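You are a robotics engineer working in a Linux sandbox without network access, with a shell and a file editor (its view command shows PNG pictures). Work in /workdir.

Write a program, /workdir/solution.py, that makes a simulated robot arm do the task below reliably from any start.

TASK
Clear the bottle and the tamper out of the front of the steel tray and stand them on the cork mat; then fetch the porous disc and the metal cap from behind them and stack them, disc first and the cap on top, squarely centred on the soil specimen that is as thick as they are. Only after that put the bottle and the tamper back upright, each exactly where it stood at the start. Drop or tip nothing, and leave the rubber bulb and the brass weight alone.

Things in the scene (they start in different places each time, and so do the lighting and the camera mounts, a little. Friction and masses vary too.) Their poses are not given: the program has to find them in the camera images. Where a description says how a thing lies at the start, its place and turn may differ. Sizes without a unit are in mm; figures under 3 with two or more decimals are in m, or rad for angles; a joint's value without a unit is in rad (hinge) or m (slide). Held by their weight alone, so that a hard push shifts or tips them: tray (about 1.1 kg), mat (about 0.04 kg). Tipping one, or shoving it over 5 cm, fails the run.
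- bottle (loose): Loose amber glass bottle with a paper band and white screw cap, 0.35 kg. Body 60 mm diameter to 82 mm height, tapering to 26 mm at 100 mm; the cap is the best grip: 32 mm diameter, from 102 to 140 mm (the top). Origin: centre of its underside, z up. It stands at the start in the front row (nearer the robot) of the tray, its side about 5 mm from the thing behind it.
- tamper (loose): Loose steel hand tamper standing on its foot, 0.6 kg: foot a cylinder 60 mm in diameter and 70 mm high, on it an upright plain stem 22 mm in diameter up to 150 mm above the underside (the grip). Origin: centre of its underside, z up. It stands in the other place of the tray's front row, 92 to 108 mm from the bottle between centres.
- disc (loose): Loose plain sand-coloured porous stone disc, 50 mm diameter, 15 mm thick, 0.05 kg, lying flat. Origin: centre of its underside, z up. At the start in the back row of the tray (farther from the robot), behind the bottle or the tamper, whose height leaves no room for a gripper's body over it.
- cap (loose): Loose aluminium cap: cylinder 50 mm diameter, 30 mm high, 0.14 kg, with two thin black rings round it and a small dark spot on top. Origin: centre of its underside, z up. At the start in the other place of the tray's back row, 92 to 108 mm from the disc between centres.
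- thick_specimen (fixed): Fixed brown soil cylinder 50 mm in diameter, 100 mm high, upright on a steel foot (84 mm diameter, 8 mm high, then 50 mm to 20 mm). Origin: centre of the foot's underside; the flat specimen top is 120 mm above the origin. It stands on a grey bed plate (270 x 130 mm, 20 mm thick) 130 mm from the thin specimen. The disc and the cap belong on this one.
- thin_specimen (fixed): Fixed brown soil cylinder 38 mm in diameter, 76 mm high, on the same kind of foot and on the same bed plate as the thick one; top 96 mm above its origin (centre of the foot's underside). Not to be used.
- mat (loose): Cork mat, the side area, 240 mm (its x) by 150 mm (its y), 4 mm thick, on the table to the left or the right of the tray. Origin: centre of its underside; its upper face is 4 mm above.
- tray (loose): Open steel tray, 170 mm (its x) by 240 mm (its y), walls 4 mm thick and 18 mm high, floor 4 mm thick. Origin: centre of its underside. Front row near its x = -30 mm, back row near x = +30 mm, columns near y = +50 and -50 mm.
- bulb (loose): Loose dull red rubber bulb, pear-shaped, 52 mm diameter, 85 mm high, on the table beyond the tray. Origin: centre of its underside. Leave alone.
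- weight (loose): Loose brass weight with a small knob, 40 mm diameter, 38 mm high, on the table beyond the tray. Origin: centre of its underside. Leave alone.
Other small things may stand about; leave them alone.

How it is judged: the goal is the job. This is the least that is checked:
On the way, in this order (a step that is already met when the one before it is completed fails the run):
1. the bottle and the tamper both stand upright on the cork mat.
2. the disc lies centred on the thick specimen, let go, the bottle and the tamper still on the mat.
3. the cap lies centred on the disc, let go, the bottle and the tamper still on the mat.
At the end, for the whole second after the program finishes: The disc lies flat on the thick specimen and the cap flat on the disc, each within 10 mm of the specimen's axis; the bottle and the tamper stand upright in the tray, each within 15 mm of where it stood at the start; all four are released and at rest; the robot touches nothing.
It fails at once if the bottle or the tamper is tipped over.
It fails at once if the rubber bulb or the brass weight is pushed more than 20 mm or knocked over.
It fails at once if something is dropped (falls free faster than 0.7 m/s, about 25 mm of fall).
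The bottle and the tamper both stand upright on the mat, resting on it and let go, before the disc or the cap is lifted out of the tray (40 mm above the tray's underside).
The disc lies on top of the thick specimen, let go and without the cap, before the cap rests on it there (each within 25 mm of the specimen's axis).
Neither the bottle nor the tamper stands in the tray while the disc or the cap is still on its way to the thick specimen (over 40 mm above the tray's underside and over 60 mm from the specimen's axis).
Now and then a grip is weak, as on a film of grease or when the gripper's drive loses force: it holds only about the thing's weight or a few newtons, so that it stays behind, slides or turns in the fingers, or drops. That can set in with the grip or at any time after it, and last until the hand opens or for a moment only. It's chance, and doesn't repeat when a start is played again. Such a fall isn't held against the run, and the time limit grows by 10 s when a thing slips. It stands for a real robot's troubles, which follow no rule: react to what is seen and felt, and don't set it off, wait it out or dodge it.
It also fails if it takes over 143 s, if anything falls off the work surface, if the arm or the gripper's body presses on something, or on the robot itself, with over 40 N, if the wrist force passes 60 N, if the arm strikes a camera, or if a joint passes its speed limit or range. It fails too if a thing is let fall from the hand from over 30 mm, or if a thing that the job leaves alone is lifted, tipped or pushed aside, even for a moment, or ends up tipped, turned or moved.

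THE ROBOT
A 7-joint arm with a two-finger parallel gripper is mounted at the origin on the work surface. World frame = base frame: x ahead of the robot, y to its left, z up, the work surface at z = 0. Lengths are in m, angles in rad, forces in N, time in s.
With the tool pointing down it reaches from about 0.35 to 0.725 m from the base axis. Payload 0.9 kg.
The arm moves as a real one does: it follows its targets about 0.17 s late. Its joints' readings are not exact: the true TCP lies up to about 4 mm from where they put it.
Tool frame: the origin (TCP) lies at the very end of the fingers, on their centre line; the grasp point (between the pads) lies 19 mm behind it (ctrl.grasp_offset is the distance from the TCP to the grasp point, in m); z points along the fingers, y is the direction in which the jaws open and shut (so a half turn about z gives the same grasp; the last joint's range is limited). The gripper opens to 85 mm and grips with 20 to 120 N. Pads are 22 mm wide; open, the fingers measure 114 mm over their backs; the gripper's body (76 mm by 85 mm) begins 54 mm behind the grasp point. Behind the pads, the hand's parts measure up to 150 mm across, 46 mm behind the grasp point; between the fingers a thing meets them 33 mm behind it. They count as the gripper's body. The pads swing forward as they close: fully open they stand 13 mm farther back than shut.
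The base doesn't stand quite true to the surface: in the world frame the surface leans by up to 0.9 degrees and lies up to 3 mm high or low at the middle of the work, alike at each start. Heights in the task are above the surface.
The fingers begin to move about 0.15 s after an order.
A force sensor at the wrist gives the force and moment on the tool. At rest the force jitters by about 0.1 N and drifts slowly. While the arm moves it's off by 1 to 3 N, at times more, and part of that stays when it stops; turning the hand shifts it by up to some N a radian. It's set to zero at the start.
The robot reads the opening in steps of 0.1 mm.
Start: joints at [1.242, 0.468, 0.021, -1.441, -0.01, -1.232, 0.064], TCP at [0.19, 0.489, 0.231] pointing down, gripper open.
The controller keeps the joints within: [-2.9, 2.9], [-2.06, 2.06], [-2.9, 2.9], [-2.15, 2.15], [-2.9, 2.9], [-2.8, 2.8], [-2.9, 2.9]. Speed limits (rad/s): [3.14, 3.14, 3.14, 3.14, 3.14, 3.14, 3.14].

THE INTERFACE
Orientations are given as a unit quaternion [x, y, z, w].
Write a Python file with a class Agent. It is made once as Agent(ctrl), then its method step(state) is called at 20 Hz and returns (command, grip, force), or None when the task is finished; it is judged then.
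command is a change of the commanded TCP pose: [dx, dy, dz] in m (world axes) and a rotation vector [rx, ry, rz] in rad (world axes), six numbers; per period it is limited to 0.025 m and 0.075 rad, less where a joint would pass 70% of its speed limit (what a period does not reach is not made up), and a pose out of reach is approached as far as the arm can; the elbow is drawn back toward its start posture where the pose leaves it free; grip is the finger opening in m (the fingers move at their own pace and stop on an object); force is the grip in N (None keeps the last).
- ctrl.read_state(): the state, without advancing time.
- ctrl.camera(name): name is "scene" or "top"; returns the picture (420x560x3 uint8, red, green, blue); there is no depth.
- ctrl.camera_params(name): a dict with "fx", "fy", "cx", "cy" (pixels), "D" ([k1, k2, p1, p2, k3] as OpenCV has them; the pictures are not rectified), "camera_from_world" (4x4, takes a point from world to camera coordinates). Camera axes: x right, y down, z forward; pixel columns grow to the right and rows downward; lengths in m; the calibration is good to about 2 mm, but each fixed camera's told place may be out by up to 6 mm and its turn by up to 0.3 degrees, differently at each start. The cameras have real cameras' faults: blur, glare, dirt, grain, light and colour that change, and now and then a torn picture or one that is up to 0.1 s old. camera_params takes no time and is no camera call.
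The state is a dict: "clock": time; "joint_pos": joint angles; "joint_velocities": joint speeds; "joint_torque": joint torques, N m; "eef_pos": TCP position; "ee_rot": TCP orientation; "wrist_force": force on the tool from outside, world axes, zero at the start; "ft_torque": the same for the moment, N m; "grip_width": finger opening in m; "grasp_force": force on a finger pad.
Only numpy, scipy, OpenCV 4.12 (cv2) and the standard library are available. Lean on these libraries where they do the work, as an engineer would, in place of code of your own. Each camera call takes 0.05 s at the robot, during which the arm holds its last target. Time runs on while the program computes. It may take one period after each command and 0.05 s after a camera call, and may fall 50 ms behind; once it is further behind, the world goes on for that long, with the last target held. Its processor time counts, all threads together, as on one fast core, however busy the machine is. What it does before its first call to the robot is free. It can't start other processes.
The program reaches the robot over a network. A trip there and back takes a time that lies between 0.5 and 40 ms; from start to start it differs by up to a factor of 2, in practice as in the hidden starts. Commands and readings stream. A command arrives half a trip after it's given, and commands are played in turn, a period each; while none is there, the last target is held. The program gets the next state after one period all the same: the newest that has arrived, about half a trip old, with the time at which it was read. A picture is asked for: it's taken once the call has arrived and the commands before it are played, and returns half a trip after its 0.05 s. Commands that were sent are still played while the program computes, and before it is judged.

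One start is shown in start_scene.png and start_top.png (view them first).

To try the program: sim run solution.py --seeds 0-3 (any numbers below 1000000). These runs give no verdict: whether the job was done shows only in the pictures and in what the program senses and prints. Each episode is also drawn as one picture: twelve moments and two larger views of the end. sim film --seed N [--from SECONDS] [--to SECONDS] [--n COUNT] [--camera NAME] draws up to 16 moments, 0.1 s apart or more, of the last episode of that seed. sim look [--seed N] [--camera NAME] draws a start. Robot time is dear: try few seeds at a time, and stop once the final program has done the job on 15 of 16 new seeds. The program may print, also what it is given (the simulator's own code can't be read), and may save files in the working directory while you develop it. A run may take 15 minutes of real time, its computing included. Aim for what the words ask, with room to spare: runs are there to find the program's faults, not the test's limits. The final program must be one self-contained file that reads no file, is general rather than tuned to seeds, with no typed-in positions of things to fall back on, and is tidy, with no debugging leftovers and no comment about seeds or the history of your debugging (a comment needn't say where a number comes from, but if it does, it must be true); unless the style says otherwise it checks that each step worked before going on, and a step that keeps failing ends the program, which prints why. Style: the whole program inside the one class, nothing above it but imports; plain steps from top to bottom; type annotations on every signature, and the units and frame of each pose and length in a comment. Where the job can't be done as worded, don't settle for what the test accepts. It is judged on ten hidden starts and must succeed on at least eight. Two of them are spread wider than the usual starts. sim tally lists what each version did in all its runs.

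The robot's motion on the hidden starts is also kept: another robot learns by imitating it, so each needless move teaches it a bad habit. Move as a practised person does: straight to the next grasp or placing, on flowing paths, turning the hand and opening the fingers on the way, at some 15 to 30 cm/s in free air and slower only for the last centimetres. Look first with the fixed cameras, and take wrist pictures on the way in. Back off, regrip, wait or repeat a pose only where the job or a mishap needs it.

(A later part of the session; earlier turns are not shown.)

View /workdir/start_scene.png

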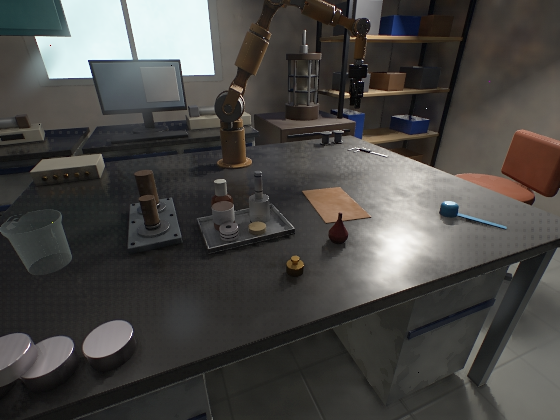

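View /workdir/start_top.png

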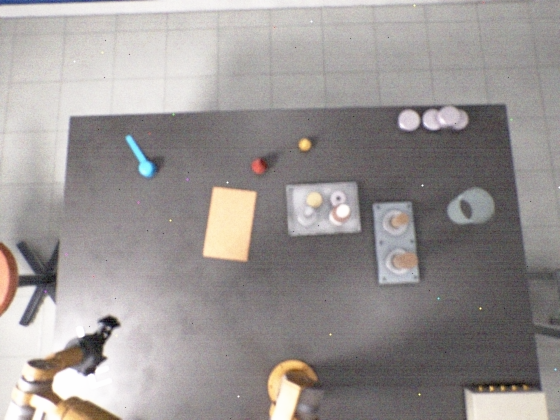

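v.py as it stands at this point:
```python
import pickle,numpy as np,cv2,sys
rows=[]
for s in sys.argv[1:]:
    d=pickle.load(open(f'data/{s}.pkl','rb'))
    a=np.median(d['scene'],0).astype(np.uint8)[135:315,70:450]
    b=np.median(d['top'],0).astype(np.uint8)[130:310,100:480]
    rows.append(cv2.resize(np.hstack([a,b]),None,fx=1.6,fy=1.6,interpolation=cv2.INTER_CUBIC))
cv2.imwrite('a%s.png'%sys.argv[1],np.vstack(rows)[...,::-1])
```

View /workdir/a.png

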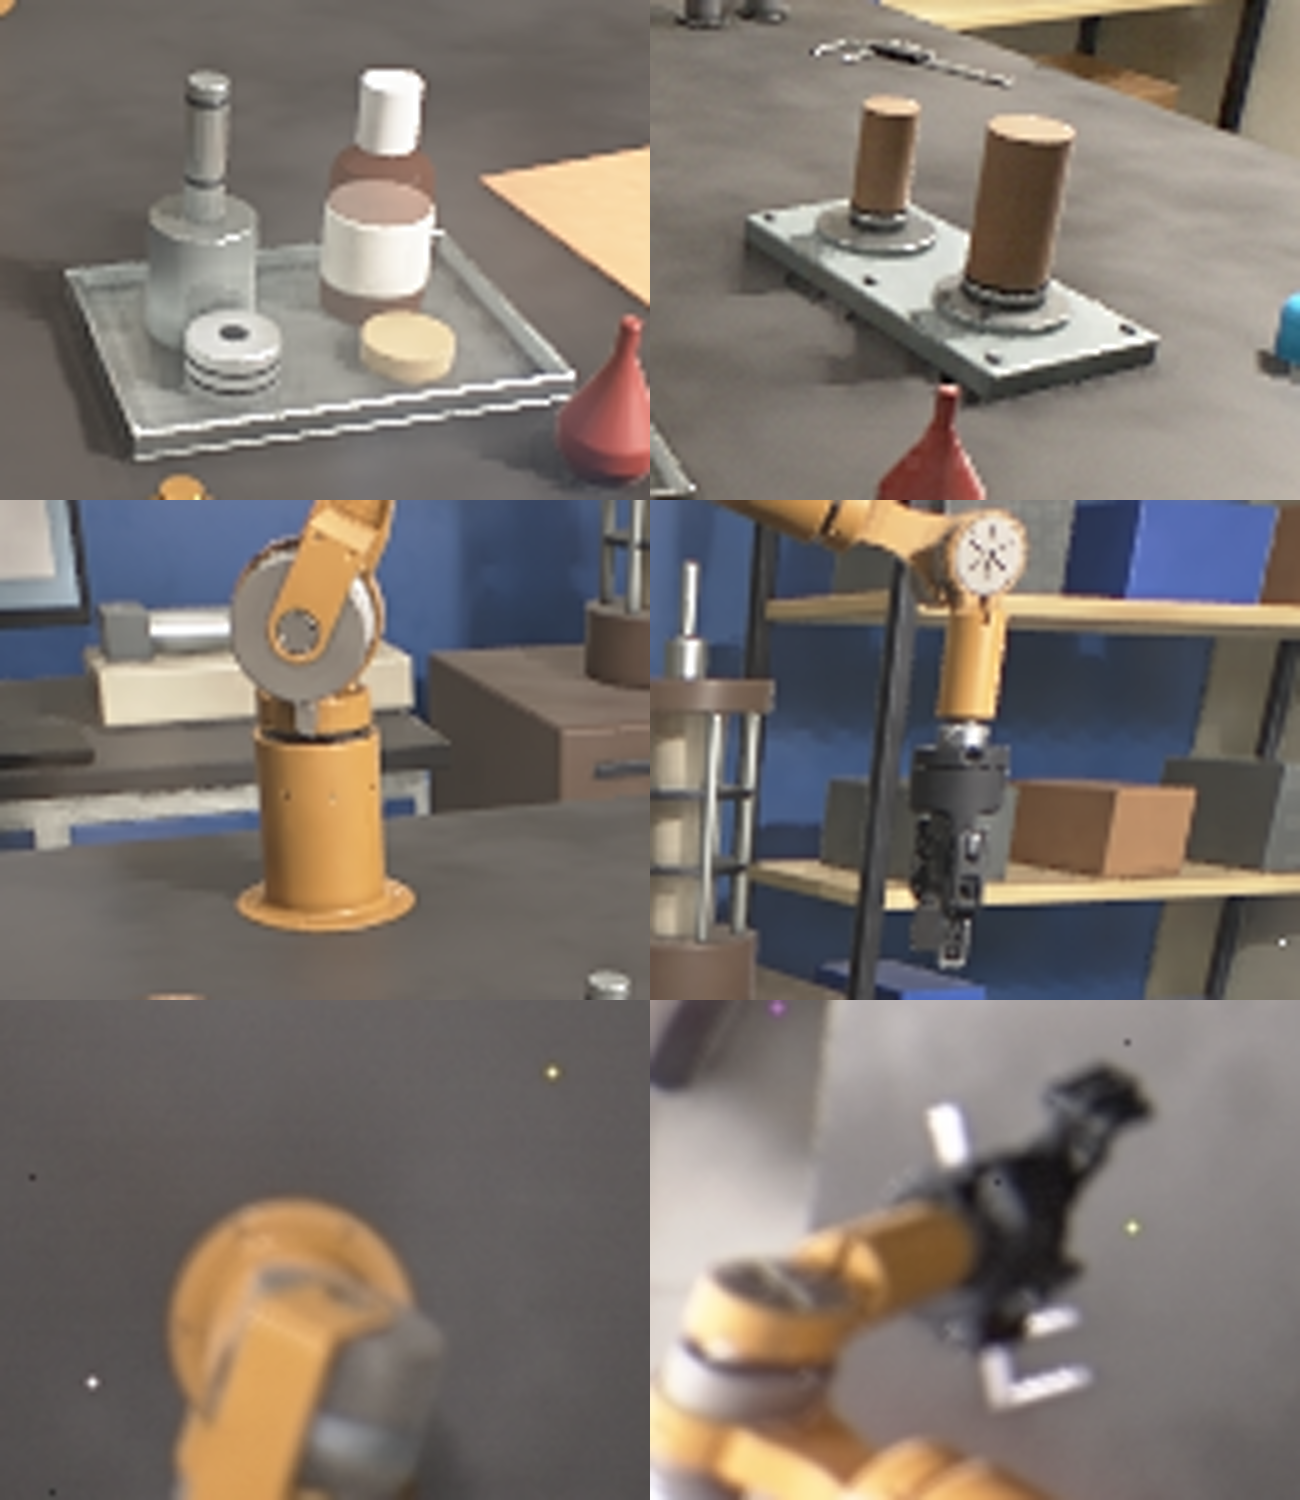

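```bash
cd /workdir; cat > head.py <<'E'
from collections.abc import Callable, Generator

import cv2
import numpy as np
from scipy.ndimage import gaussian_filter1d
from scipy.spatial.transform import Rotation


class Agent:
    """Clears the tray, stacks disc and cap on the thick specimen and refills the tray.

    Units are m, rad, s and N throughout; "px" marks pixels of the undistorted pictures.
    The world frame is the robot's base frame. The table frame is the world frame leaned and
    raised a little, so that the work surface is its z = 0. Everything is in the table frame
    unless a comment says otherwise. A "pose" is [x, y, z, yaw] (m, m, m, rad): of the centre of
    a thing's underside, or of the TCP pointing down, with the jaws along y at yaw 0.
    """

    # Round things as stacks of (radius, bottom, top), m, in the thing's own frame.
    CYLINDERS = {
        "bottle": [(0.030, 0.0, 0.020), (0.0305, 0.020, 0.062), (0.016, 0.102, 0.140)],
        "tamper": [(0.030, 0.0, 0.070), (0.011, 0.070, 0.150)],
        "disc": [(0.025, 0.0, 0.015)],
        "cap": [(0.025, 0.0, 0.030), (0.006, 0.030, 0.0301)],
        "thick": [(0.042, 0.0, 0.008), (0.025, 0.020, 0.120)],
        "thin": [(0.042, 0.0, 0.008), (0.019, 0.020, 0.096)],
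        "base": [(0.079, 0.0, 0.005), (0.054, 0.005, 0.150)],
    }
    # Flat things as (length in x, length in y, height), m, in the thing's own frame.
    BOXES = {"mat": (0.240, 0.150, 0.004), "tray": (0.170, 0.240, 0.018), "bed": (0.270, 0.130, 0.020)}
    # Points that look brown or yellow on a thing, m, in the thing's own frame.
    WARM_SPOTS = {
        "mat": [(x, y, 0.004) for x in (-0.1, 0.0, 0.1) for y in (-0.055, 0.0, 0.055)],
        "thick": [(0.0, y, z) for y in (-0.014, 0.014) for z in (0.06, 0.09, 0.118)],
        "thin": [(0.0, y, z) for y in (-0.009, 0.009) for z in (0.05, 0.07, 0.094)],
        "disc": [(x, y, 0.013) for x in (-0.01, 0.01) for y in (-0.014, 0.0, 0.014)],
        "bottle": [(0.0, y, 0.085) for y in (-0.021, 0.021)],
    }
    FLOOR = 0.004  # m, height of the tray's floor and of the mat's face
    WORK_CENTRE = np.array([0.53, 0.0, 0.0])  # m, world frame: middle of the arm's reach
E
cat > vis.py <<'E'
    # ------------------------------------------------------------------ cameras

    def read_calibration(self) -> None:
        """Reads what the cameras are told to be; the corrections to it start at zero."""
        self.lens, self.told, self.unwarp = {}, {}, {}
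        for cam in ("scene", "top"):
            par = self.ctrl.camera_params(cam)
            lens = np.array([[par["fx"], 0, par["cx"]], [0, par["fy"], par["cy"]], [0, 0, 1]])  # px
            self.lens[cam], self.told[cam] = lens, np.array(par["camera_from_world"])
            self.unwarp[cam] = cv2.initUndistortRectifyMap(
                lens, np.array(par["D"]), None, lens, (560, 420), cv2.CV_32FC1)
        # [shift (m), rotation vector (rad)]: of each camera in its own frame, of the table in the world frame.
        self.correction = {key: np.zeros(6) for key in ("scene", "top", "table")}
        self.colour, self.edges, self.warmth = {}, {}, {}

    @staticmethod
    def rigid(motion: np.ndarray, pivot: np.ndarray) -> np.ndarray:
        """The 4x4 transform of [shift (m), rotation vector (rad)] about a pivot (m, same frame)."""
        out = np.eye(4)
        out[:3, :3] = cv2.Rodrigues(motion[3:])[0]
        out[:3, 3] = motion[:3] + pivot - out[:3, :3] @ pivot
        return out

    def world_from_table(self) -> np.ndarray:
        """The 4x4 transform (m) from the table frame to the world frame."""
        return self.rigid(self.correction["table"], self.WORK_CENTRE)

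    def view(self, cam: str, name: str) -> np.ndarray:
        """The 4x4 transform (m) to the camera frame: from the world for the base, else from the table."""
        from_world = self.rigid(self.correction[cam], np.zeros(3)) @ self.told[cam]
        return from_world if name == "base" else from_world @ self.world_from_table()

    def take_picture(self, cam: str, count: int) -> None:
        """Merges some pictures and derives the colour, edge and warmth maps from them."""
        shots = np.array([self.ctrl.camera(cam) for _ in range(count)])
        total = shots.sum(0, dtype=np.float32)
        if count > 2:  # leaving out each pixel's extremes removes a torn picture
            total, count = total - shots.max(0) - shots.min(0), count - 2
        rgb = cv2.remap(total / count, *self.unwarp[cam], cv2.INTER_LINEAR, borderMode=cv2.BORDER_REPLICATE)
        opponent = np.array([[0.3, 0.5, 0.2], [0.8, 0.0, -0.8], [0.4, -0.8, 0.4]])
        colour = cv2.GaussianBlur(cv2.transform(rgb, opponent), (0, 0), 0.7 if cam == "scene" else 1.0)
        dx, dy = (cv2.Scharr(colour, -1, *order, scale=1 / 32) for order in ((1, 0), (0, 1)))
        xx, yy, xy = (cv2.transform(a * b, np.ones((1, 3))) for a, b in ((dx, dx), (dy, dy), (dx, dy)))
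        strength = np.sqrt(xx + yy) + 1e-3
        grain = float(np.median(strength[::5, ::5]))
        # An edge is a vector at twice its normal's angle, whose length saturates at 1.
        scale = 1 / (strength * (strength + 4 * grain + 1))
        self.edges[cam] = cv2.merge([(xx - yy) * scale, 2 * xy * scale])
        warmth = colour[..., 1] / (colour[..., 0] + 15)
        self.warmth[cam] = np.clip((warmth - np.median(warmth[140:320:4, 100:460:4])) / 0.22, 0, 1)
        self.colour[cam] = colour / (4 * grain + 1)

    @staticmethod
    def sample(image: np.ndarray, pixels: np.ndarray) -> np.ndarray:
        """The image's values at an M x N x 2 array of places (px)."""
        pixels = pixels.astype(np.float32, copy=False)
        return np.concatenate([cv2.remap(image, pixels[i:i + 30000], None, cv2.INTER_LINEAR)
                               for i in range(0, len(pixels), 30000)])

    # ------------------------------------------------------------------ shapes in the pictures

    def place_points(self, cam: str, name: str, poses: np.ndarray, points: np.ndarray) -> np.ndarray:
        """Own-frame points (m) at each pose, M x N x 3 (m); a round thing turns its x to the camera."""
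        yaw = poses[:, 3]
        if name in self.CYLINDERS:
            eye = np.linalg.inv(self.view(cam, name))[:3, 3]
            yaw = np.arctan2(eye[1] - poses[:, 1], eye[0] - poses[:, 0])
        x, y, z = points.T
        zero, one = np.zeros_like(x), np.ones_like(x)
        basis = np.array([[x, y, zero], [-y, x, zero], [zero, zero, z],
                          [one, zero, zero], [zero, one, zero], [zero, zero, one]])
        factors = np.column_stack([np.cos(yaw), np.sin(yaw), np.ones(len(poses)), poses[:, :3]])
        return (factors @ basis.transpose(0, 2, 1).reshape(6, -1)).reshape(len(poses), -1, 3)

    def project(self, cam: str, name: str, poses: np.ndarray, points: np.ndarray) -> np.ndarray:
        """Own-frame points (m) at each pose as the camera sees them, M x N x 2 (px)."""
        placed = self.place_points(cam, name, np.atleast_2d(poses), points)
        return cv2.perspectiveTransform(placed, self.lens[cam] @ self.view(cam, name)[:3])

    def outline(self, cam: str, name: str, pose: np.ndarray, spacing: float) -> tuple[np.ndarray, np.ndarray]:
        """Starts and ends (m, own frame) of the pieces, `spacing` m long, of a thing's visible edges."""
        lines = []
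        if name in self.BOXES:
            corners = np.array([[1, 1, 2], [-1, 1, 2], [-1, -1, 2], [1, -1, 2]]) * self.BOXES[name] / 2
            for a, b in zip(corners, np.roll(corners, 1, 0)):
                lines.append(np.linspace(a, b, int(np.linalg.norm(b - a) / spacing / 2) + 2))
        for radius, bottom, top in self.CYLINDERS.get(name, []):
            turn = np.linspace(0, 2 * np.pi, 2 * int(np.pi * radius / spacing) + 5)
            for z in (bottom, top) if top - bottom > 0.01 else (top,):
                lines.append(np.column_stack([radius * np.cos(turn), radius * np.sin(turn), 0 * turn + z]))
            for y in (-radius, radius):
                lines.append(np.linspace([0, y, bottom], [0, y, top], round((top - bottom) / spacing) + 1))
        starts, ends = np.vstack([line[:-1] for line in lines]), np.vstack([line[1:] for line in lines])

        # A piece is hidden if its ray to the camera passes through a known cylinder.
        spots = self.place_points(cam, name, pose[None], np.vstack([starts, ends]))[0]
        rays = np.linalg.inv(self.view(cam, name))[:3, 3] - spots
        hidden = np.zeros(len(spots), bool)
        for other, at in {**self.poses, name: pose}.items():
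            for radius, bottom, top in self.CYLINDERS.get(other, []):
                enter, leave = ((at[2] + z - spots[:, 2]) / rays[:, 2] for z in (bottom, top))
                nearest = ((at[:2] - spots[:, :2]) * rays[:, :2]).sum(1) / (rays[:, :2] ** 2).sum(1)
                nearest = np.clip(nearest, np.maximum(enter, 0), leave)
                miss = np.linalg.norm(spots[:, :2] + nearest[:, None] * rays[:, :2] - at[:2], axis=1)
                hidden |= (leave > 1e-4) & (miss < radius - 0.0002)
        seen = ~hidden.reshape(2, -1).any(0)
        seen[0] |= not seen.any()
        return starts[seen], ends[seen]

    def warm_score(self, name: str, poses: np.ndarray, cams: tuple[str, ...]) -> np.ndarray:
        """For each pose, how brown or yellow (0 to 1) the pictures are where the thing should be so."""
        spots = np.array(self.WARM_SPOTS[name])
        return np.mean([self.sample(self.warmth[cam], self.project(cam, name, poses, spots)).mean(1)
                        for cam in cams], 0)

    def score(self, name: str, poses: np.ndarray, blur: float = 0.0,
              cams: tuple[str, ...] = ("scene", "top")) -> np.ndarray:
        """For each pose, how well the thing's outline and colour match; `blur` (px) forgives misfit."""
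        total = np.zeros(len(poses))
        for cam in cams:
            starts, ends = self.outline(cam, name, poses.mean(0), 0.016 if blur else 0.007)
            a, b = (self.project(cam, name, poses, points).astype(np.float32) for points in (starts, ends))
            edges = cv2.GaussianBlur(self.edges[cam], (0, 0), blur) if blur else self.edges[cam]
            seen = self.sample(edges, (a + b) / 2).view(np.complex64)[..., 0]
            along = (b - a).view(np.complex64)[..., 0]
            length = np.abs(along) + 1e-6
            total -= ((seen.conj() * along * along).real / length).sum(1) / length.sum(1) / len(cams)
        if name in self.WARM_SPOTS:
            total += 0.3 * (self.warm_score(name, poses, cams) - 0.6)
        return total

    @staticmethod
    def grid(centre: np.ndarray, reach: tuple[float, float], pitch: float,
             turns: np.ndarray | tuple[float, ...] = (0.0,)) -> np.ndarray:
        """Poses round a centre pose: +-reach (m) in x and y at a pitch (m), with each added turn (rad)."""
        xs, ys = (np.arange(-round(r / pitch), round(r / pitch) + 1) * pitch for r in reach)
        return centre + np.stack(np.meshgrid(xs, ys, [0.0], turns), -1).reshape(-1, 4)

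    @staticmethod
    def offset(pose: np.ndarray, x: float, y: float, z: float) -> np.ndarray:
        """A pose, or each of several, moved by (x, y, z) m in its own frame."""
        cos, sin = np.cos(pose[..., 3]), np.sin(pose[..., 3])
        return pose + np.stack([cos * x - sin * y, sin * x + cos * y, 0 * cos + z, 0 * cos], -1)

    def margin(self, box: str, points: np.ndarray) -> np.ndarray:
        """How far (m) points or poses lie outside the rim of a flat thing; negative inside."""
        x, y, _, yaw = self.poses[box]
        local = (points[..., 0] - x + 1j * (points[..., 1] - y)) * np.exp(-1j * yaw)
        return np.maximum(abs(local.real) - self.BOXES[box][0] / 2, abs(local.imag) - self.BOXES[box][1] / 2)

    def match_edges(self, cam: str, name: str, reach: float) -> tuple[np.ndarray, ...]:
        """Outline points (m, own frame), the edges (px) within `reach` px of them, normals and weights."""
        pose = self.poses[name]
        starts, ends = self.outline(cam, name, pose, 0.005)
        points = (starts + ends) / 2
        along = (self.project(cam, name, pose, ends) - self.project(cam, name, pose, starts))[0]
        length = np.linalg.norm(along, axis=1) + 1e-6
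        normals = along[:, ::-1] * [1, -1] / length[:, None]
        pixels = self.project(cam, name, pose, points)[0]
        steps = np.arange(-5, 5.01, 0.1)  # px
        profile = self.sample(self.colour[cam], pixels[:, None] + steps[:, None] * normals[:, None])
        slope = np.linalg.norm(gaussian_filter1d(profile, 4, axis=1, order=1, mode="nearest"), axis=2) * 10
        is_peak = (slope >= np.roll(slope, 1, 1)) & (slope >= np.roll(slope, -1, 1)) & (abs(steps) <= reach)
        merit = is_peak * slope / (slope + 1) * np.exp(-0.5 * (steps / reach) ** 2)
        found = pixels + steps[merit.argmax(1), None] * normals
        return points, found, normals, merit.max(1) * np.sqrt(length / max(length.sum(), 100.0) * 100)

    def adjust(self, names: list[str], reaches: tuple[float, ...], calibrate: bool) -> None:
        """Fits the named poses, and the cameras and the table if asked, to the edges in both pictures."""
        # Each unknown is (array, index, standard deviation about zero in m or rad, what it belongs to).
        unknowns = [(self.poses[name], i, np.inf, name) for name in names if name != "base"
                    for i in ((0, 1, 3) if name in self.BOXES else (0, 1))]
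        if calibrate:
            unknowns += [(self.correction[cam], i, 0.003 if i < 3 else 0.0025, cam)
                         for cam in self.lens for i in range(6)]
            unknowns += [(self.correction["table"], i, sd, "table") for i, sd in ((2, 0.002), (3, 0.008), (4, 0.008))]
        prior = np.array([sd ** -2.0 for _, _, sd, _ in unknowns])
        for reach in reaches:
            normal_matrix = np.diag(prior + 1e3)
            gradient = prior * [array[i] for array, i, _, _ in unknowns]
            for cam in self.lens:
                for name in names:
                    points, found, normals, weights = self.match_edges(cam, name, reach)
                    pixels = self.project(cam, name, self.poses[name], points)[0]
                    error = ((pixels - found) * normals).sum(1)  # px
                    jacobian = np.zeros((len(error), len(unknowns)))
                    for column, (array, i, _, owner) in enumerate(unknowns):
                        if owner in (cam, name, "table"):
                            array[i] += 1e-5
                            moved = self.project(cam, name, self.poses[name], points)[0]
                            array[i] -= 1e-5
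                            jacobian[:, column] = ((moved - pixels) * normals).sum(1) / 1e-5
                    weighted = jacobian.T * weights ** 2 / (1 + (error / (0.4 * reach)) ** 2)
                    normal_matrix += weighted @ jacobian
                    gradient += weighted @ error
            for (array, i, _, _), change in zip(unknowns, np.linalg.solve(normal_matrix, -gradient)):
                array[i] += change

    # ------------------------------------------------------------------ finding the things

    def accept(self, name: str, poses: np.ndarray, scores: np.ndarray) -> None:
        """Keeps the best-scoring pose, provided it looks like the thing at all."""
        self.sc[name] = round(float(scores.max()), 2)  #DBG
        if scores.max() < 0.08:
            raise RuntimeError(f"cannot find the {name} in the pictures")
        self.poses[name] = poses[scores.argmax()].copy()

    def bed_score(self, poses: np.ndarray, blur: float) -> np.ndarray:
        """The match of the bed plate at each pose, with the thick specimen on its +x half."""
        return (self.score("bed", poses, blur) + self.score("thick", self.offset(poses, 0.065, 0, 0.02), blur)
                + self.score("thin", self.offset(poses, -0.065, 0, 0.02), blur)) / 3

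    def survey(self) -> None:
        """Finds every thing of the job; the robot's own base helps to true the cameras."""
        self.sc = {}  #DBG
        self.read_calibration()
        for cam in self.lens:
            self.take_picture(cam, 5)
        self.poses = {"base": np.zeros(4)}
        self.adjust(["base"], (4.0, 3.0, 2.0), True)
        table = self.grid(np.append(self.WORK_CENTRE, 0), (0.3, 0.65), 0.01)
        nudges = np.radians(np.arange(-4, 4.1, 2))

        # The mat: a warm rectangle.
        spots = table[np.argsort(-self.warm_score("mat", table, ("scene", "top")))[:120]]
        poses = np.vstack([spots + [0, 0, 0, yaw] for yaw in np.radians(np.arange(-90, 90, 5))])
        self.accept("mat", poses, self.score("mat", poses, 1.5))
        self.adjust(["base", "mat"], (4.0, 3.0, 2.0), True)
        table = table[self.margin("mat", table) > 0.05]

        # The bed plate: tried in every direction round whatever looks like the thick specimen.
        spots = table + [0, 0, 0.02, 0]
        spots = spots[np.argsort(-self.score("thick", spots, 1.2))[:60]]
        poses = np.vstack([spots + [0, 0, 0, yaw] for yaw in np.radians(np.arange(-180, 180, 6))])
        poses = self.offset(poses, -0.065, 0, -0.02)
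        poses = self.grid(poses[self.bed_score(poses, 1.5).argmax()], (0.009, 0.009), 0.003, nudges)
        self.accept("bed", poses, self.bed_score(poses, 0.0))
        self.poses["thick"] = self.offset(self.poses["bed"], 0.065, 0, 0.02)
        self.poses["thin"] = self.offset(self.poses["bed"], -0.065, 0, 0.02)
        self.adjust(list(self.poses), (2.5, 2.0), True)

        # The tray: a rectangle with the bottle in its front row and the disc in its back row.
        spots = table[(self.margin("bed", table) > 0.07) & (self.margin("mat", table) > 0.07)]
        poses = np.vstack([spots + [0, 0, 0, yaw] for yaw in np.radians(np.arange(-45, 46, 6))])
        poses = poses[np.argsort(-self.score("tray", poses, 1.5))[:300]]
        scores = self.score("tray", poses, 1.5)
        for name, x in (("bottle", -0.03), ("disc", 0.03)):
            scores += 0.3 * np.maximum(*(self.score(name, self.offset(poses, x, y, self.FLOOR), 1.5)
                                         for y in (-0.05, 0.05)))
        poses = self.grid(poses[scores.argmax()], (0.01, 0.01), 0.002, nudges)
        self.accept("tray", poses, self.score("tray", poses))

        # Each row holds its two things one way round or the other.
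        for row, x in ((("disc", "cap"), 0.03), (("bottle", "tamper"), -0.03)):
            places = [self.grid(self.offset(self.poses["tray"], x, y, self.FLOOR), (0.018, 0.018), 0.002)
                      for y in (-0.05, 0.05)]
            scores = [[self.score(name, poses) for poses in places] for name in row]
            order = max(((0, 1), (1, 0)), key=lambda o: scores[0][o[0]].max() + scores[1][o[1]].max())
            self.sc[row[0] + "_m"] = round(abs(scores[0][0].max() + scores[1][1].max() - scores[0][1].max() - scores[1][0].max()).item(), 2)  #DBG
            for i, name in enumerate(row):
                self.accept(name, places[order[i]], scores[i][order[i]])
        self.adjust([name for name in self.poses if name != "tray"], (2.0, 1.5, 1.5), True)
E
cat > tv.py <<'E'
import pickle,numpy as np,cv2,sys,time
cv2.setNumThreads(1)
np.set_printoptions(precision=1,suppress=True,linewidth=200)
exec(open('head.py').read()+'\n'+open('vis.py').read())
class C:
    def __init__(s,d): s.d=d;s.i=0
    def camera(s,n): s.i+=1; return s.d[n][s.i%5]
    def camera_params(s,n): return s.d[n+'_p']
def load(s):
    d=pickle.load(open(f'data/{s}.pkl','rb'));a=Agent();a.ctrl=C(d);t=time.process_time();a.survey();a.t=time.process_time()-t;return a,d
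def draw(a,d,k=3,w=330,h=125):
    r=[]
    for cam in('scene','top'):
        im=cv2.remap(np.mean(d[cam],0).astype(np.uint8),*a.unwarp[cam],1)
        im=cv2.resize(im,None,fx=k,fy=k,interpolation=cv2.INTER_CUBIC)
        for n,p in a.poses.items():
            A,B=a.outline(cam,n,p,.006)
            for u in a.project(cam,n,p,(A+B)/2)[0]: cv2.circle(im,tuple(np.round((u+.5)*k-.5).astype(int)),0 if k<3 else 1,(0,255,0),-1)
        c=a.project(cam,'tray',a.poses['tray'],np.array([[0,0,.04]]))[0,0].astype(int)
        x=max(0,c[0]-w//2);y=c[1]-h//2
        r.append(im[y*k:(y+h)*k,x*k:(x+w)*k])
    return np.hstack(r)[...,::-1]
if __name__=='__main__':
  rows=[]
  for s in sys.argv[1:]:
    a,d=load(s);P=a.poses
    def loc(n,b): z=complex(*(P[n]-P[b])[:2])*np.exp(-1j*P[b][3]); return np.array([z.real,z.imag])*1e3
    print(s,'%.1fs'%a.t,list(a.sc.values()),'tab',a.correction['table'][2:5]*1e3,*[loc(n,'tray') for n in('bottle','tamper','disc','cap')],loc('thick','bed'),loc('thin','bed'))
    print('      ',a.correction['scene']*1e3,a.correction['top']*1e3,P['tray']*[1e3,1e3,0,57.3],P['mat']*[1e3,1e3,0,57.3],P['thick'][:2]*1e3)
    rows.append(draw(a,d))
  for i in range(0,len(rows),5): cv2.imwrite(f'o{i//5}.png',np.vstack(rows[i:i+5]))
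E
OMP_NUM_THREADS=1 python3 tv.py $(seq 0 19)
```

View /workdir/o0.png

```text
0 0.7s [0.63, 0.55, 0.58, 0.58, 0.72, 0.57, 0.43, 0.55, 0.28] tab [ 2.1  1.4 11. ] [-34.   45.7] [-27.9 -55.2] [ 29.1 -47.9] [31.6 51.5] [65.6  0.7] [-63.7   0.4]
       [ 0.5 -3.7 -2.2  3.4  0.2  0.1] [-2.  -2.4  0.1  2.2 -1.5  1. ] [462.   6.   0. -11.] [427.1 345.5   0.   -8.8] [ 350.7 -371.6]
1 0.6s [0.71, 0.51, 0.63, 0.35, 0.36, 0.34, 0.42, 0.52, 0.17] tab [-0.2  4.2 13. ] [-31.9  53.1] [-30.5 -46.1] [28.2 53.5] [ 30.3 -48.5] [62.7 -0.1] [-66.1  -0.2]
       [ 0.2  2.6 -3.3 -0.2 -0.2  1.5] [-3.8  1.  -1.5 -0.6 -4.7  0.8] [646.  68.   0.  11.] [598.7 356.2   0.    1. ] [ 655.2 -259. ]
2 0.6s [0.76, 0.55, 0.59, 0.58, 0.66, 0.5, 0.49, 0.57, 0.18] tab [-0.   3.1  6.7] [-35.  -51.4] [-36.4  49.5] [ 27.4 -47.8] [27.1 46. ] [65.8  0.4] [-64.4   0.2]
       [1.8 1.  0.2 1.5 0.5 0.6] [-0.6 -3.5 -3.1  3.8 -0.6  1.1] [606. -20.   0.  -9.] [581.4 311.8   0.   -6.1] [ 470.9 -230.4]
3 0.5s [0.79, 0.58, 0.64, 0.55, 0.66, 0.61, 0.51, 0.56, 0.33] tab [-0.2 -1.7  7.4] [-33.6  45. ] [-29.  -48.8] [26.7 44.5] [ 31.2 -47.7] [63.1 -1.2] [-66.8  -0.7]
       [ 1.2  1.5 -0.5  0.4 -1.1  0.4] [ 1.9 -0.9 -3.3  0.9  1.4  1. ] [520. -16.   0.   1.] [487.4 308.8   0.    0.2] [ 568.  -309.6]
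4 0.7s [0.74, 0.62, 0.62, 0.53, 0.7, 0.56, 0.58, 0.61, 0.28] tab [-0.6  0.3  9.6] [-35.4 -49.4] [-30.8  51.7] [29.1 46.8] [ 30.4 -50.4] [65.5  0.8] [-63.8   0.5]
       [ 1.2 -2.6 -2.6  4.1 -1.7 -0. ] [-0.6  1.1 -0.1 -0.9 -0.3  2.7] [568.  58.   0.  -9.] [505.2 367.7   0.   -0.6] [ 430.5 -228.3]
5 0.6s [0.76, 0.47, 0.58, 0.36, 0.5, 0.53, 0.42, 0.48, 0.21] tab [ 0.  -2.4 10.8] [-32.8  50.4] [-32.5 -49.1] [31.2 44.3] [ 30.7 -51.9] [64.6  0.9] [-64.7   0.2]
       [ 0.7  0.8 -3.7  1.9 -1.5 -0.1] [-1.1 -0.3 -1.8  0.9 -0.5  1.8] [556. 124.   0.  -5.] [ 469.8 -181.7    0.    -4.6] [546.7 373.2]
6 0.5s [0.71, 0.4, 0.63, 0.55, 0.6, 0.46, 0.52, 0.53, 0.28] tab [-0.7 -2.1  6.3] [-34.3  49.6] [-33.4 -39.1] [27.5 47.9] [ 29.8 -48.4] [66. -1.] [-64.9  -0.7]
       [ 0.4  0.3 -1.8  1.9 -0.9  0.1] [ 1.2  0.4 -1.8 -0.1  1.3  0.3] [ 558. -124.    0.   -3.] [ 519.2 -443.4    0.     6.2] [426.8 312.9]
7 0.5s [0.78, 0.59, 0.59, 0.58, 0.76, 0.58, 0.51, 0.56, 0.28] tab [-1.2 -0.7 10.2] [-30.2  46.5] [-30.6 -55.4] [ 27.  -64.4] [30.8 48.7] [66.5  0. ] [-63.4   0.7]
       [ 1.7 -1.5 -1.8  3.4  0.8  2. ] [ 0.9 -0.5 -1.1  0.4  0.1 -0.6] [466.  94.   0.  -7.] [409.4 398.7   0.   -3.7] [ 359.8 -280.8]
8 0.6s [0.79, 0.57, 0.68, 0.5, 0.67, 0.49, 0.53, 0.57, 0.27] tab [-0.4 -4.5  9.7] [-33.6 -53.1] [-28.5  38.2] [ 27.7 -52.1] [31.  48.4] [65.5  0.4] [-64.3  -0.3]
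       [ 2.9  3.5 -2.  -0.8  0.8  0.6] [ 0.2 -0.6 -2.2  0.8  0.3  1.1] [548.  26.   0.   7.] [ 492.6 -309.5    0.    -4.4] [449.1 289.5]
9 0.5s [0.57, 0.35, 0.62, 0.25, 0.29, 0.29, 0.37, 0.4, 0.17] tab [0.7 0.1 6.4] [-29.1 -46.6] [-34.7  51.1] [31.8 45.9] [ 31.4 -48.8] [64.5 -0.3] [-63.8  -1.6]
       [ 1.1 -0.2 -1.1  2.   0.4 -0.1] [-1.5 -3.8 -1.5  4.1 -0.6  1. ] [612. -66.   0.   7.] [ 523.2 -367.1    0.    -7.5] [483.1 346.2]
10 0.5s [0.76, 0.61, 0.65, 0.52, 0.74, 0.52, 0.56, 0.6, 0.25] tab [0.6 1.1 7.9] [-32.3 -49.3] [-26.2  47.1] [ 29.9 -50.6] [30.9 49.6] [65.9  0.6] [-63.5   0.6]
       [ 4.3  0.3 -1.6  0.7  1.1  0.6] [-0.2 -0.7 -1.6  0.8 -0.9  2.5] [504. -78.   0.  -7.] [437.6 239.5   0.   -2.9] [ 381. -338.]
11 0.5s [0.71, 0.41, 0.64, 0.37, 0.41, 0.28, 0.46, 0.46, 0.22] tab [-0.5 -3.6 11.4] [-34.   53.8] [-29.  -51.4] [30.1 47.2] [ 30.9 -46.7] [65.4 -0.8] [-62.9  -0.6]
       [-1.4  1.2 -2.2  1.8 -2.1  0.1] [-0.1  1.  -4.  -1.3  0.3  0.2] [ 438. -112.    0.  -11.] [ 438.7 -416.3    0.     0.2] [349.9 256.6]
12 0.6s [0.8, 0.61, 0.7, 0.5, 0.58, 0.55, 0.49, 0.53, 0.26] tab [-0.1  0.2  9.6] [-33.2  52.5] [-31.4 -52.4] [27.2 48.6] [ 29.7 -52.5] [66.8 -0. ] [-63.2   0.1]
       [ 2.2  3.9 -0.8 -1.8  0.7  1.3] [-1.6 -1.5 -2.2  1.5 -2.6  1.3] [648.  56.   0.  -7.] [616.5 340.3   0.    0.6] [ 546.  -209.5]
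13 0.5s [0.72, 0.59, 0.65, 0.52, 0.63, 0.47, 0.47, 0.57, 0.16] tab [ 0.8 -2.8  7.5] [-32.1 -48.8] [-32.8  48. ] [31.4 45.2] [ 31.2 -34.6] [66.2  1.7] [-63.6   1.5]
       [0.8 0.3 0.4 0.5 0.2 0.8] [-1.5 -3.  -3.4  2.3 -1.6  0.9] [536.  26.   0.  -5.] [456.9 335.3   0.    5.3] [ 432.9 -391. ]
14 0.5s [0.73, 0.49, 0.58, 0.48, 0.63, 0.45, 0.46, 0.51, 0.3] tab [0.8 0.4 8.4] [-34.6  40.3] [-33.7 -60. ] [ 29.  -48.8] [28.8 44.8] [64.7  1.4] [-64.7   0.8]
       [-0.3  0.5 -0.9  1.7  0.6 -0.4] [-2.5 -0.1 -3.9 -0.1 -1.1  0.1] [482. -70.   0.   9.] [ 414.9 -370.4    0.    -7.3] [490.8 425.3]
15 0.5s [0.86, 0.62, 0.7, 0.51, 0.7, 0.34, 0.47, 0.56, 0.29] tab [-0.7 -0.1 10.3] [-31.5  47.1] [-29.4 -49.7] [ 27.7 -53.2] [28.  51.2] [65.3 -0.3] [-64.5  -0.3]
       [-0.1  1.3 -0.7  1.   1.3  0.7] [-2.2 -0.4 -1.7  0.2 -1.5 -1. ] [598. -22.   0. -11.] [ 538.  -329.6    0.     5.9] [461.3 345.9]
16 0.6s [0.75, 0.5, 0.62, 0.57, 0.61, 0.44, 0.44, 0.54, 0.15] tab [-1.1  1.3  9.7] [-32.5 -56.5] [-48.7  62.9] [30.7 49.5] [ 30.5 -48.6] [67.3  0. ] [-63.4   0.6]
       [ 3.8  2.7 -0.8  0.3  1.7 -0.2] [ 1.6  0.6 -2.1 -0.5  2.   0.8] [638.  70.   0.  -3.] [598.2 373.1   0.    3.2] [ 399.1 -347.8]
17 0.5s [0.76, 0.49, 0.62, 0.7, 0.8, 0.61, 0.57, 0.6, 0.35] tab [-0.6 -0.9  8.6] [-33.6  44.6] [-34.1 -46.6] [ 29.5 -65.8] [27.6 52.6] [64.3  2.6] [-65.3   1.2]
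       [ 0.7  2.  -3.5  1.3 -0.1  0.3] [-3.   2.3 -2.3 -1.6 -2.3  1.1] [604.  36.   0.  -3.] [ 547.7 -276.4    0.     1.8] [353.3 246.6]
18 0.5s [0.69, 0.38, 0.59, 0.41, 0.5, 0.36, 0.47, 0.49, 0.23] tab [-0.6  0.3 10.1] [-37.3 -44.2] [-31.6  48.1] [ 25.9 -46.8] [30.6 50.3] [63.5 -0.1] [-65.1  -0.2]
       [ 3.8  3.6 -2.9 -0.5  2.4  1.4] [-1.3 -2.  -2.   2.3 -1.7  0.5] [476.  70.   0.  -9.] [ 433.6 -264.     0.     3.9] [365. 350.]
19 0.5s [0.76, 0.56, 0.65, 0.55, 0.61, 0.66, 0.47, 0.64, 0.32] tab [-1.1 -2.3  9.2] [-32.7  41.2] [-31.4 -47.9] [31.  51.7] [ 27.4 -60.8] [63.7  0.5] [-66.6   0.9]
       [-0.3 -1.6 -1.   3.1  0.3  1.3] [-2.8 -2.7  0.9  2.4 -2.1 -0.1] [644. -62.   0.  -9.] [ 593.9 -376.8    0.    -0.9] [634.1 325.2]
```

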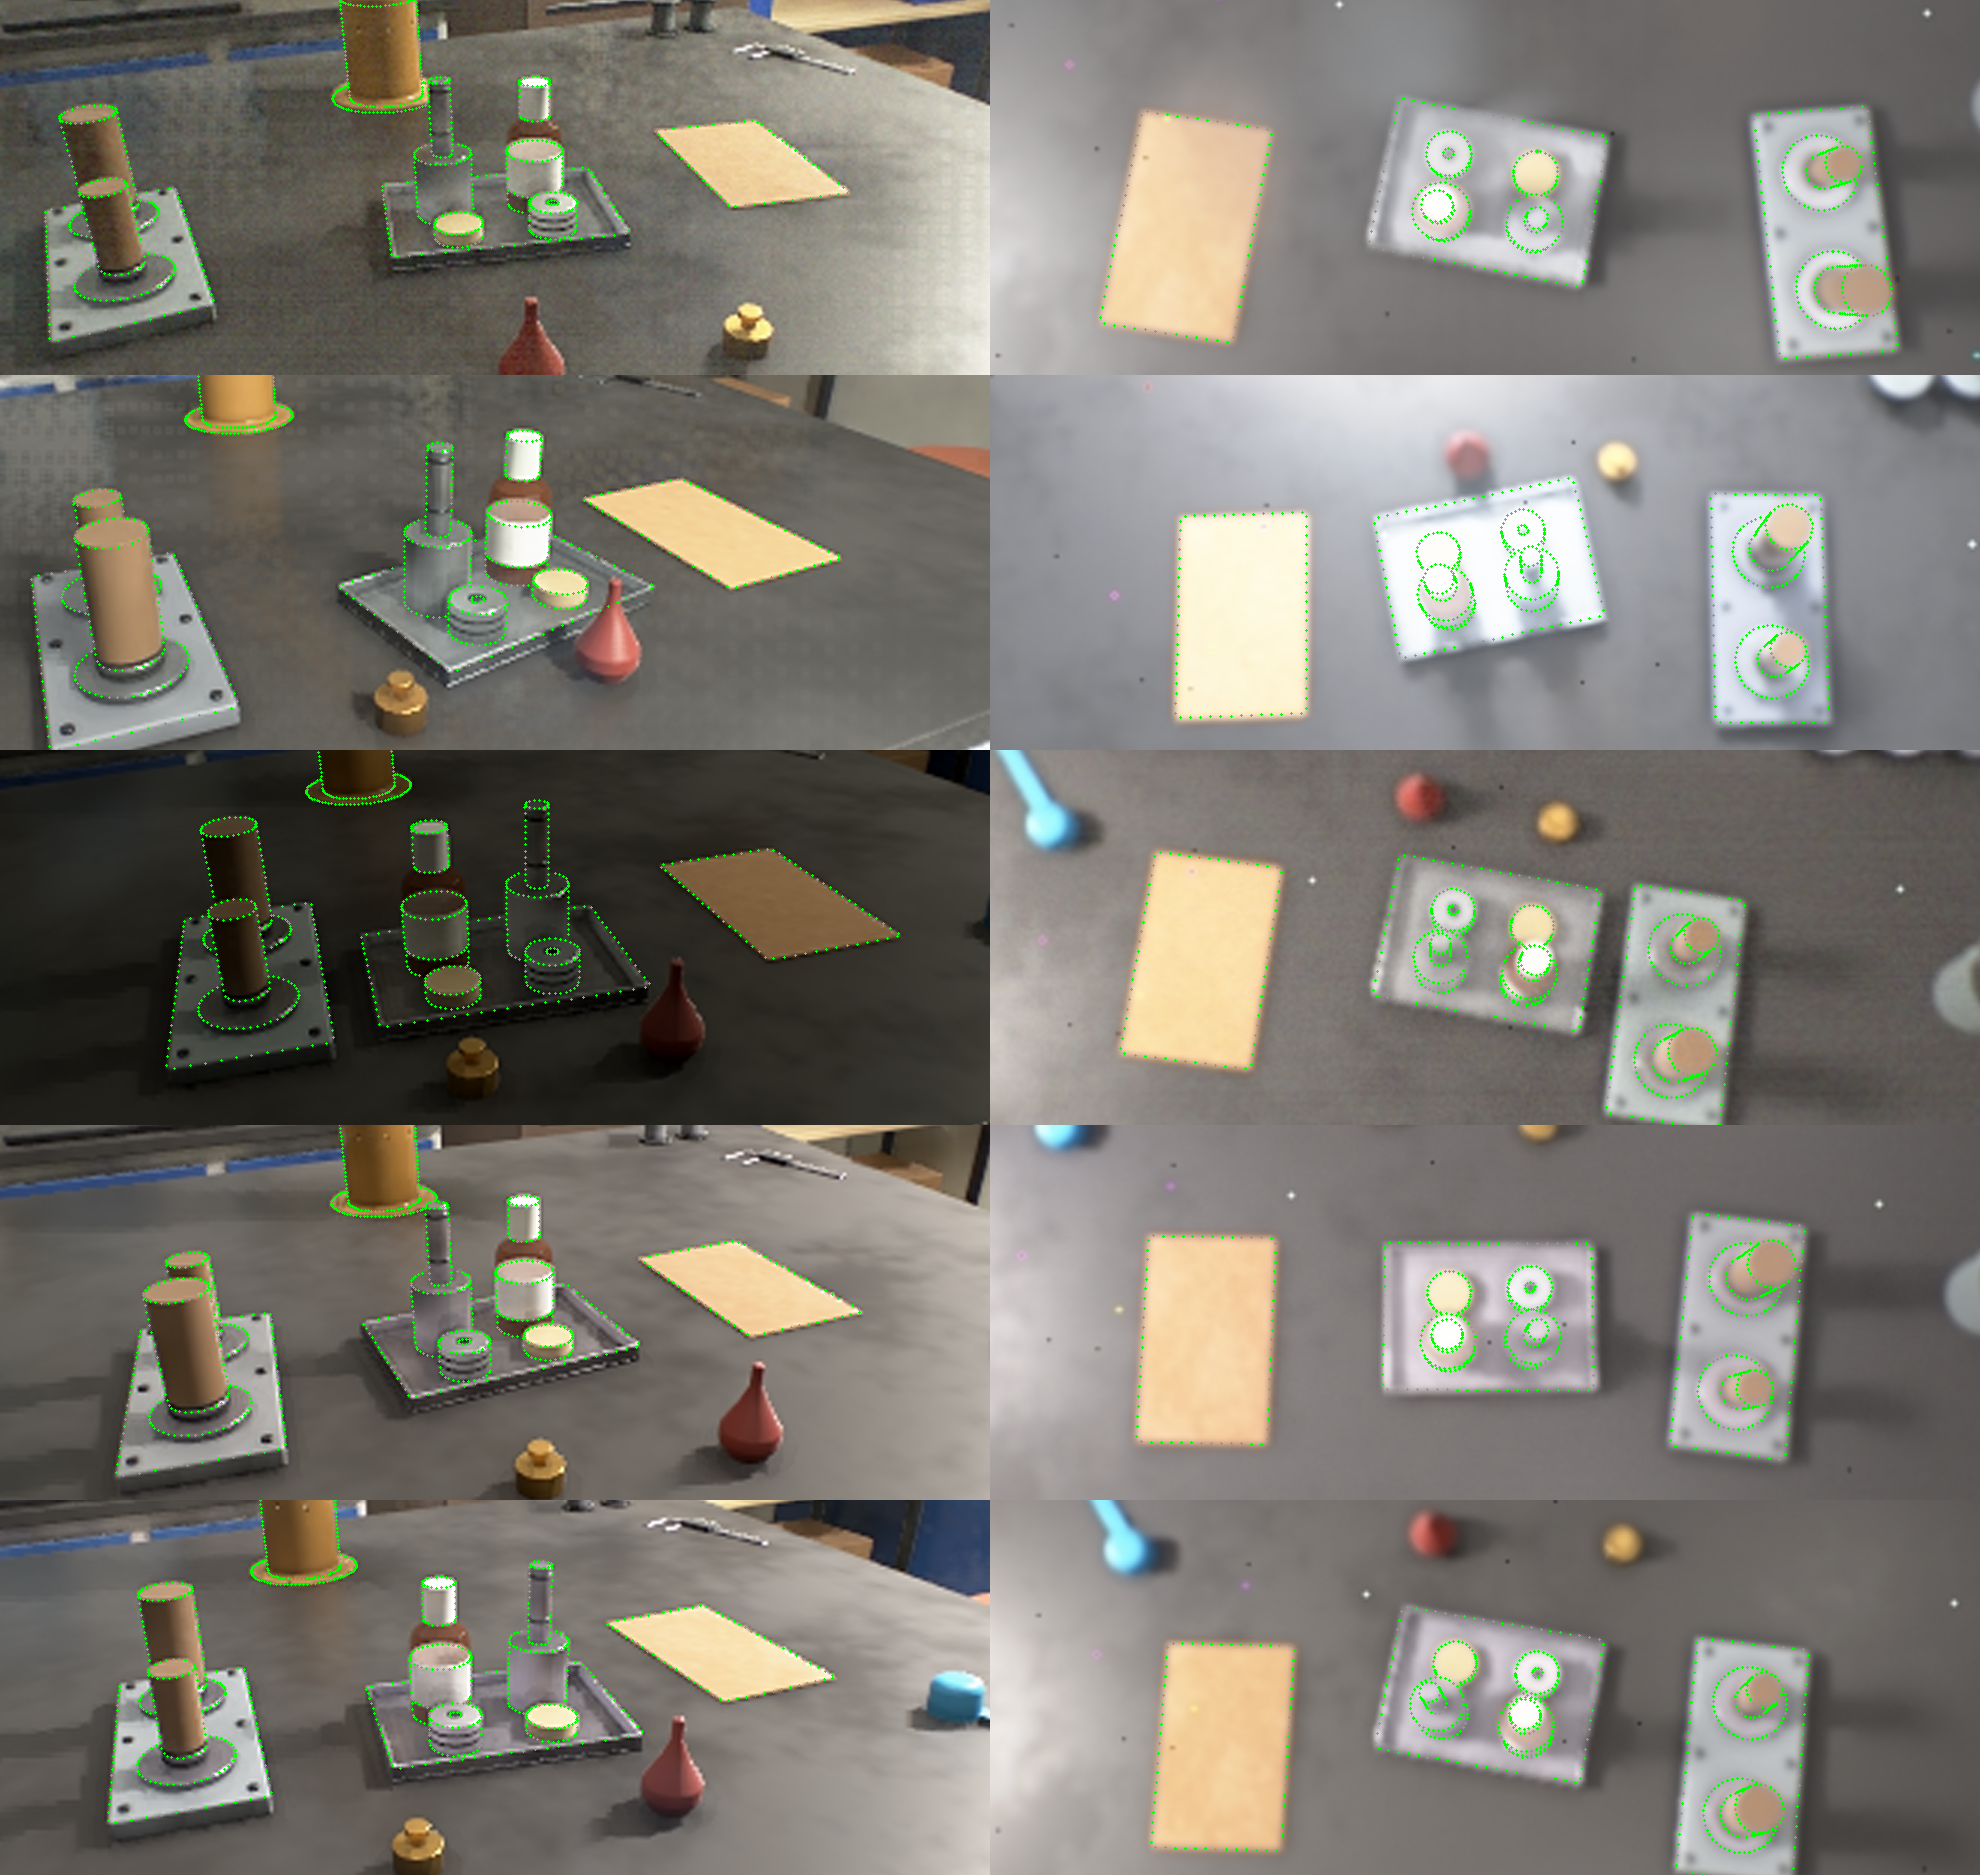

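```bash
cd /workdir; cat > t2.py <<'E'
from tv import *
r=[draw(*load(s),k=5,w=90,h=85) for s in sys.argv[1:]]
cv2.imwrite('a.png',np.vstack([np.hstack(r[i:i+2]) for i in range(0,len(r),2)]))
E
python3 t2.py 6 7 8 13 14 16 17 19
```

View /workdir/a.png

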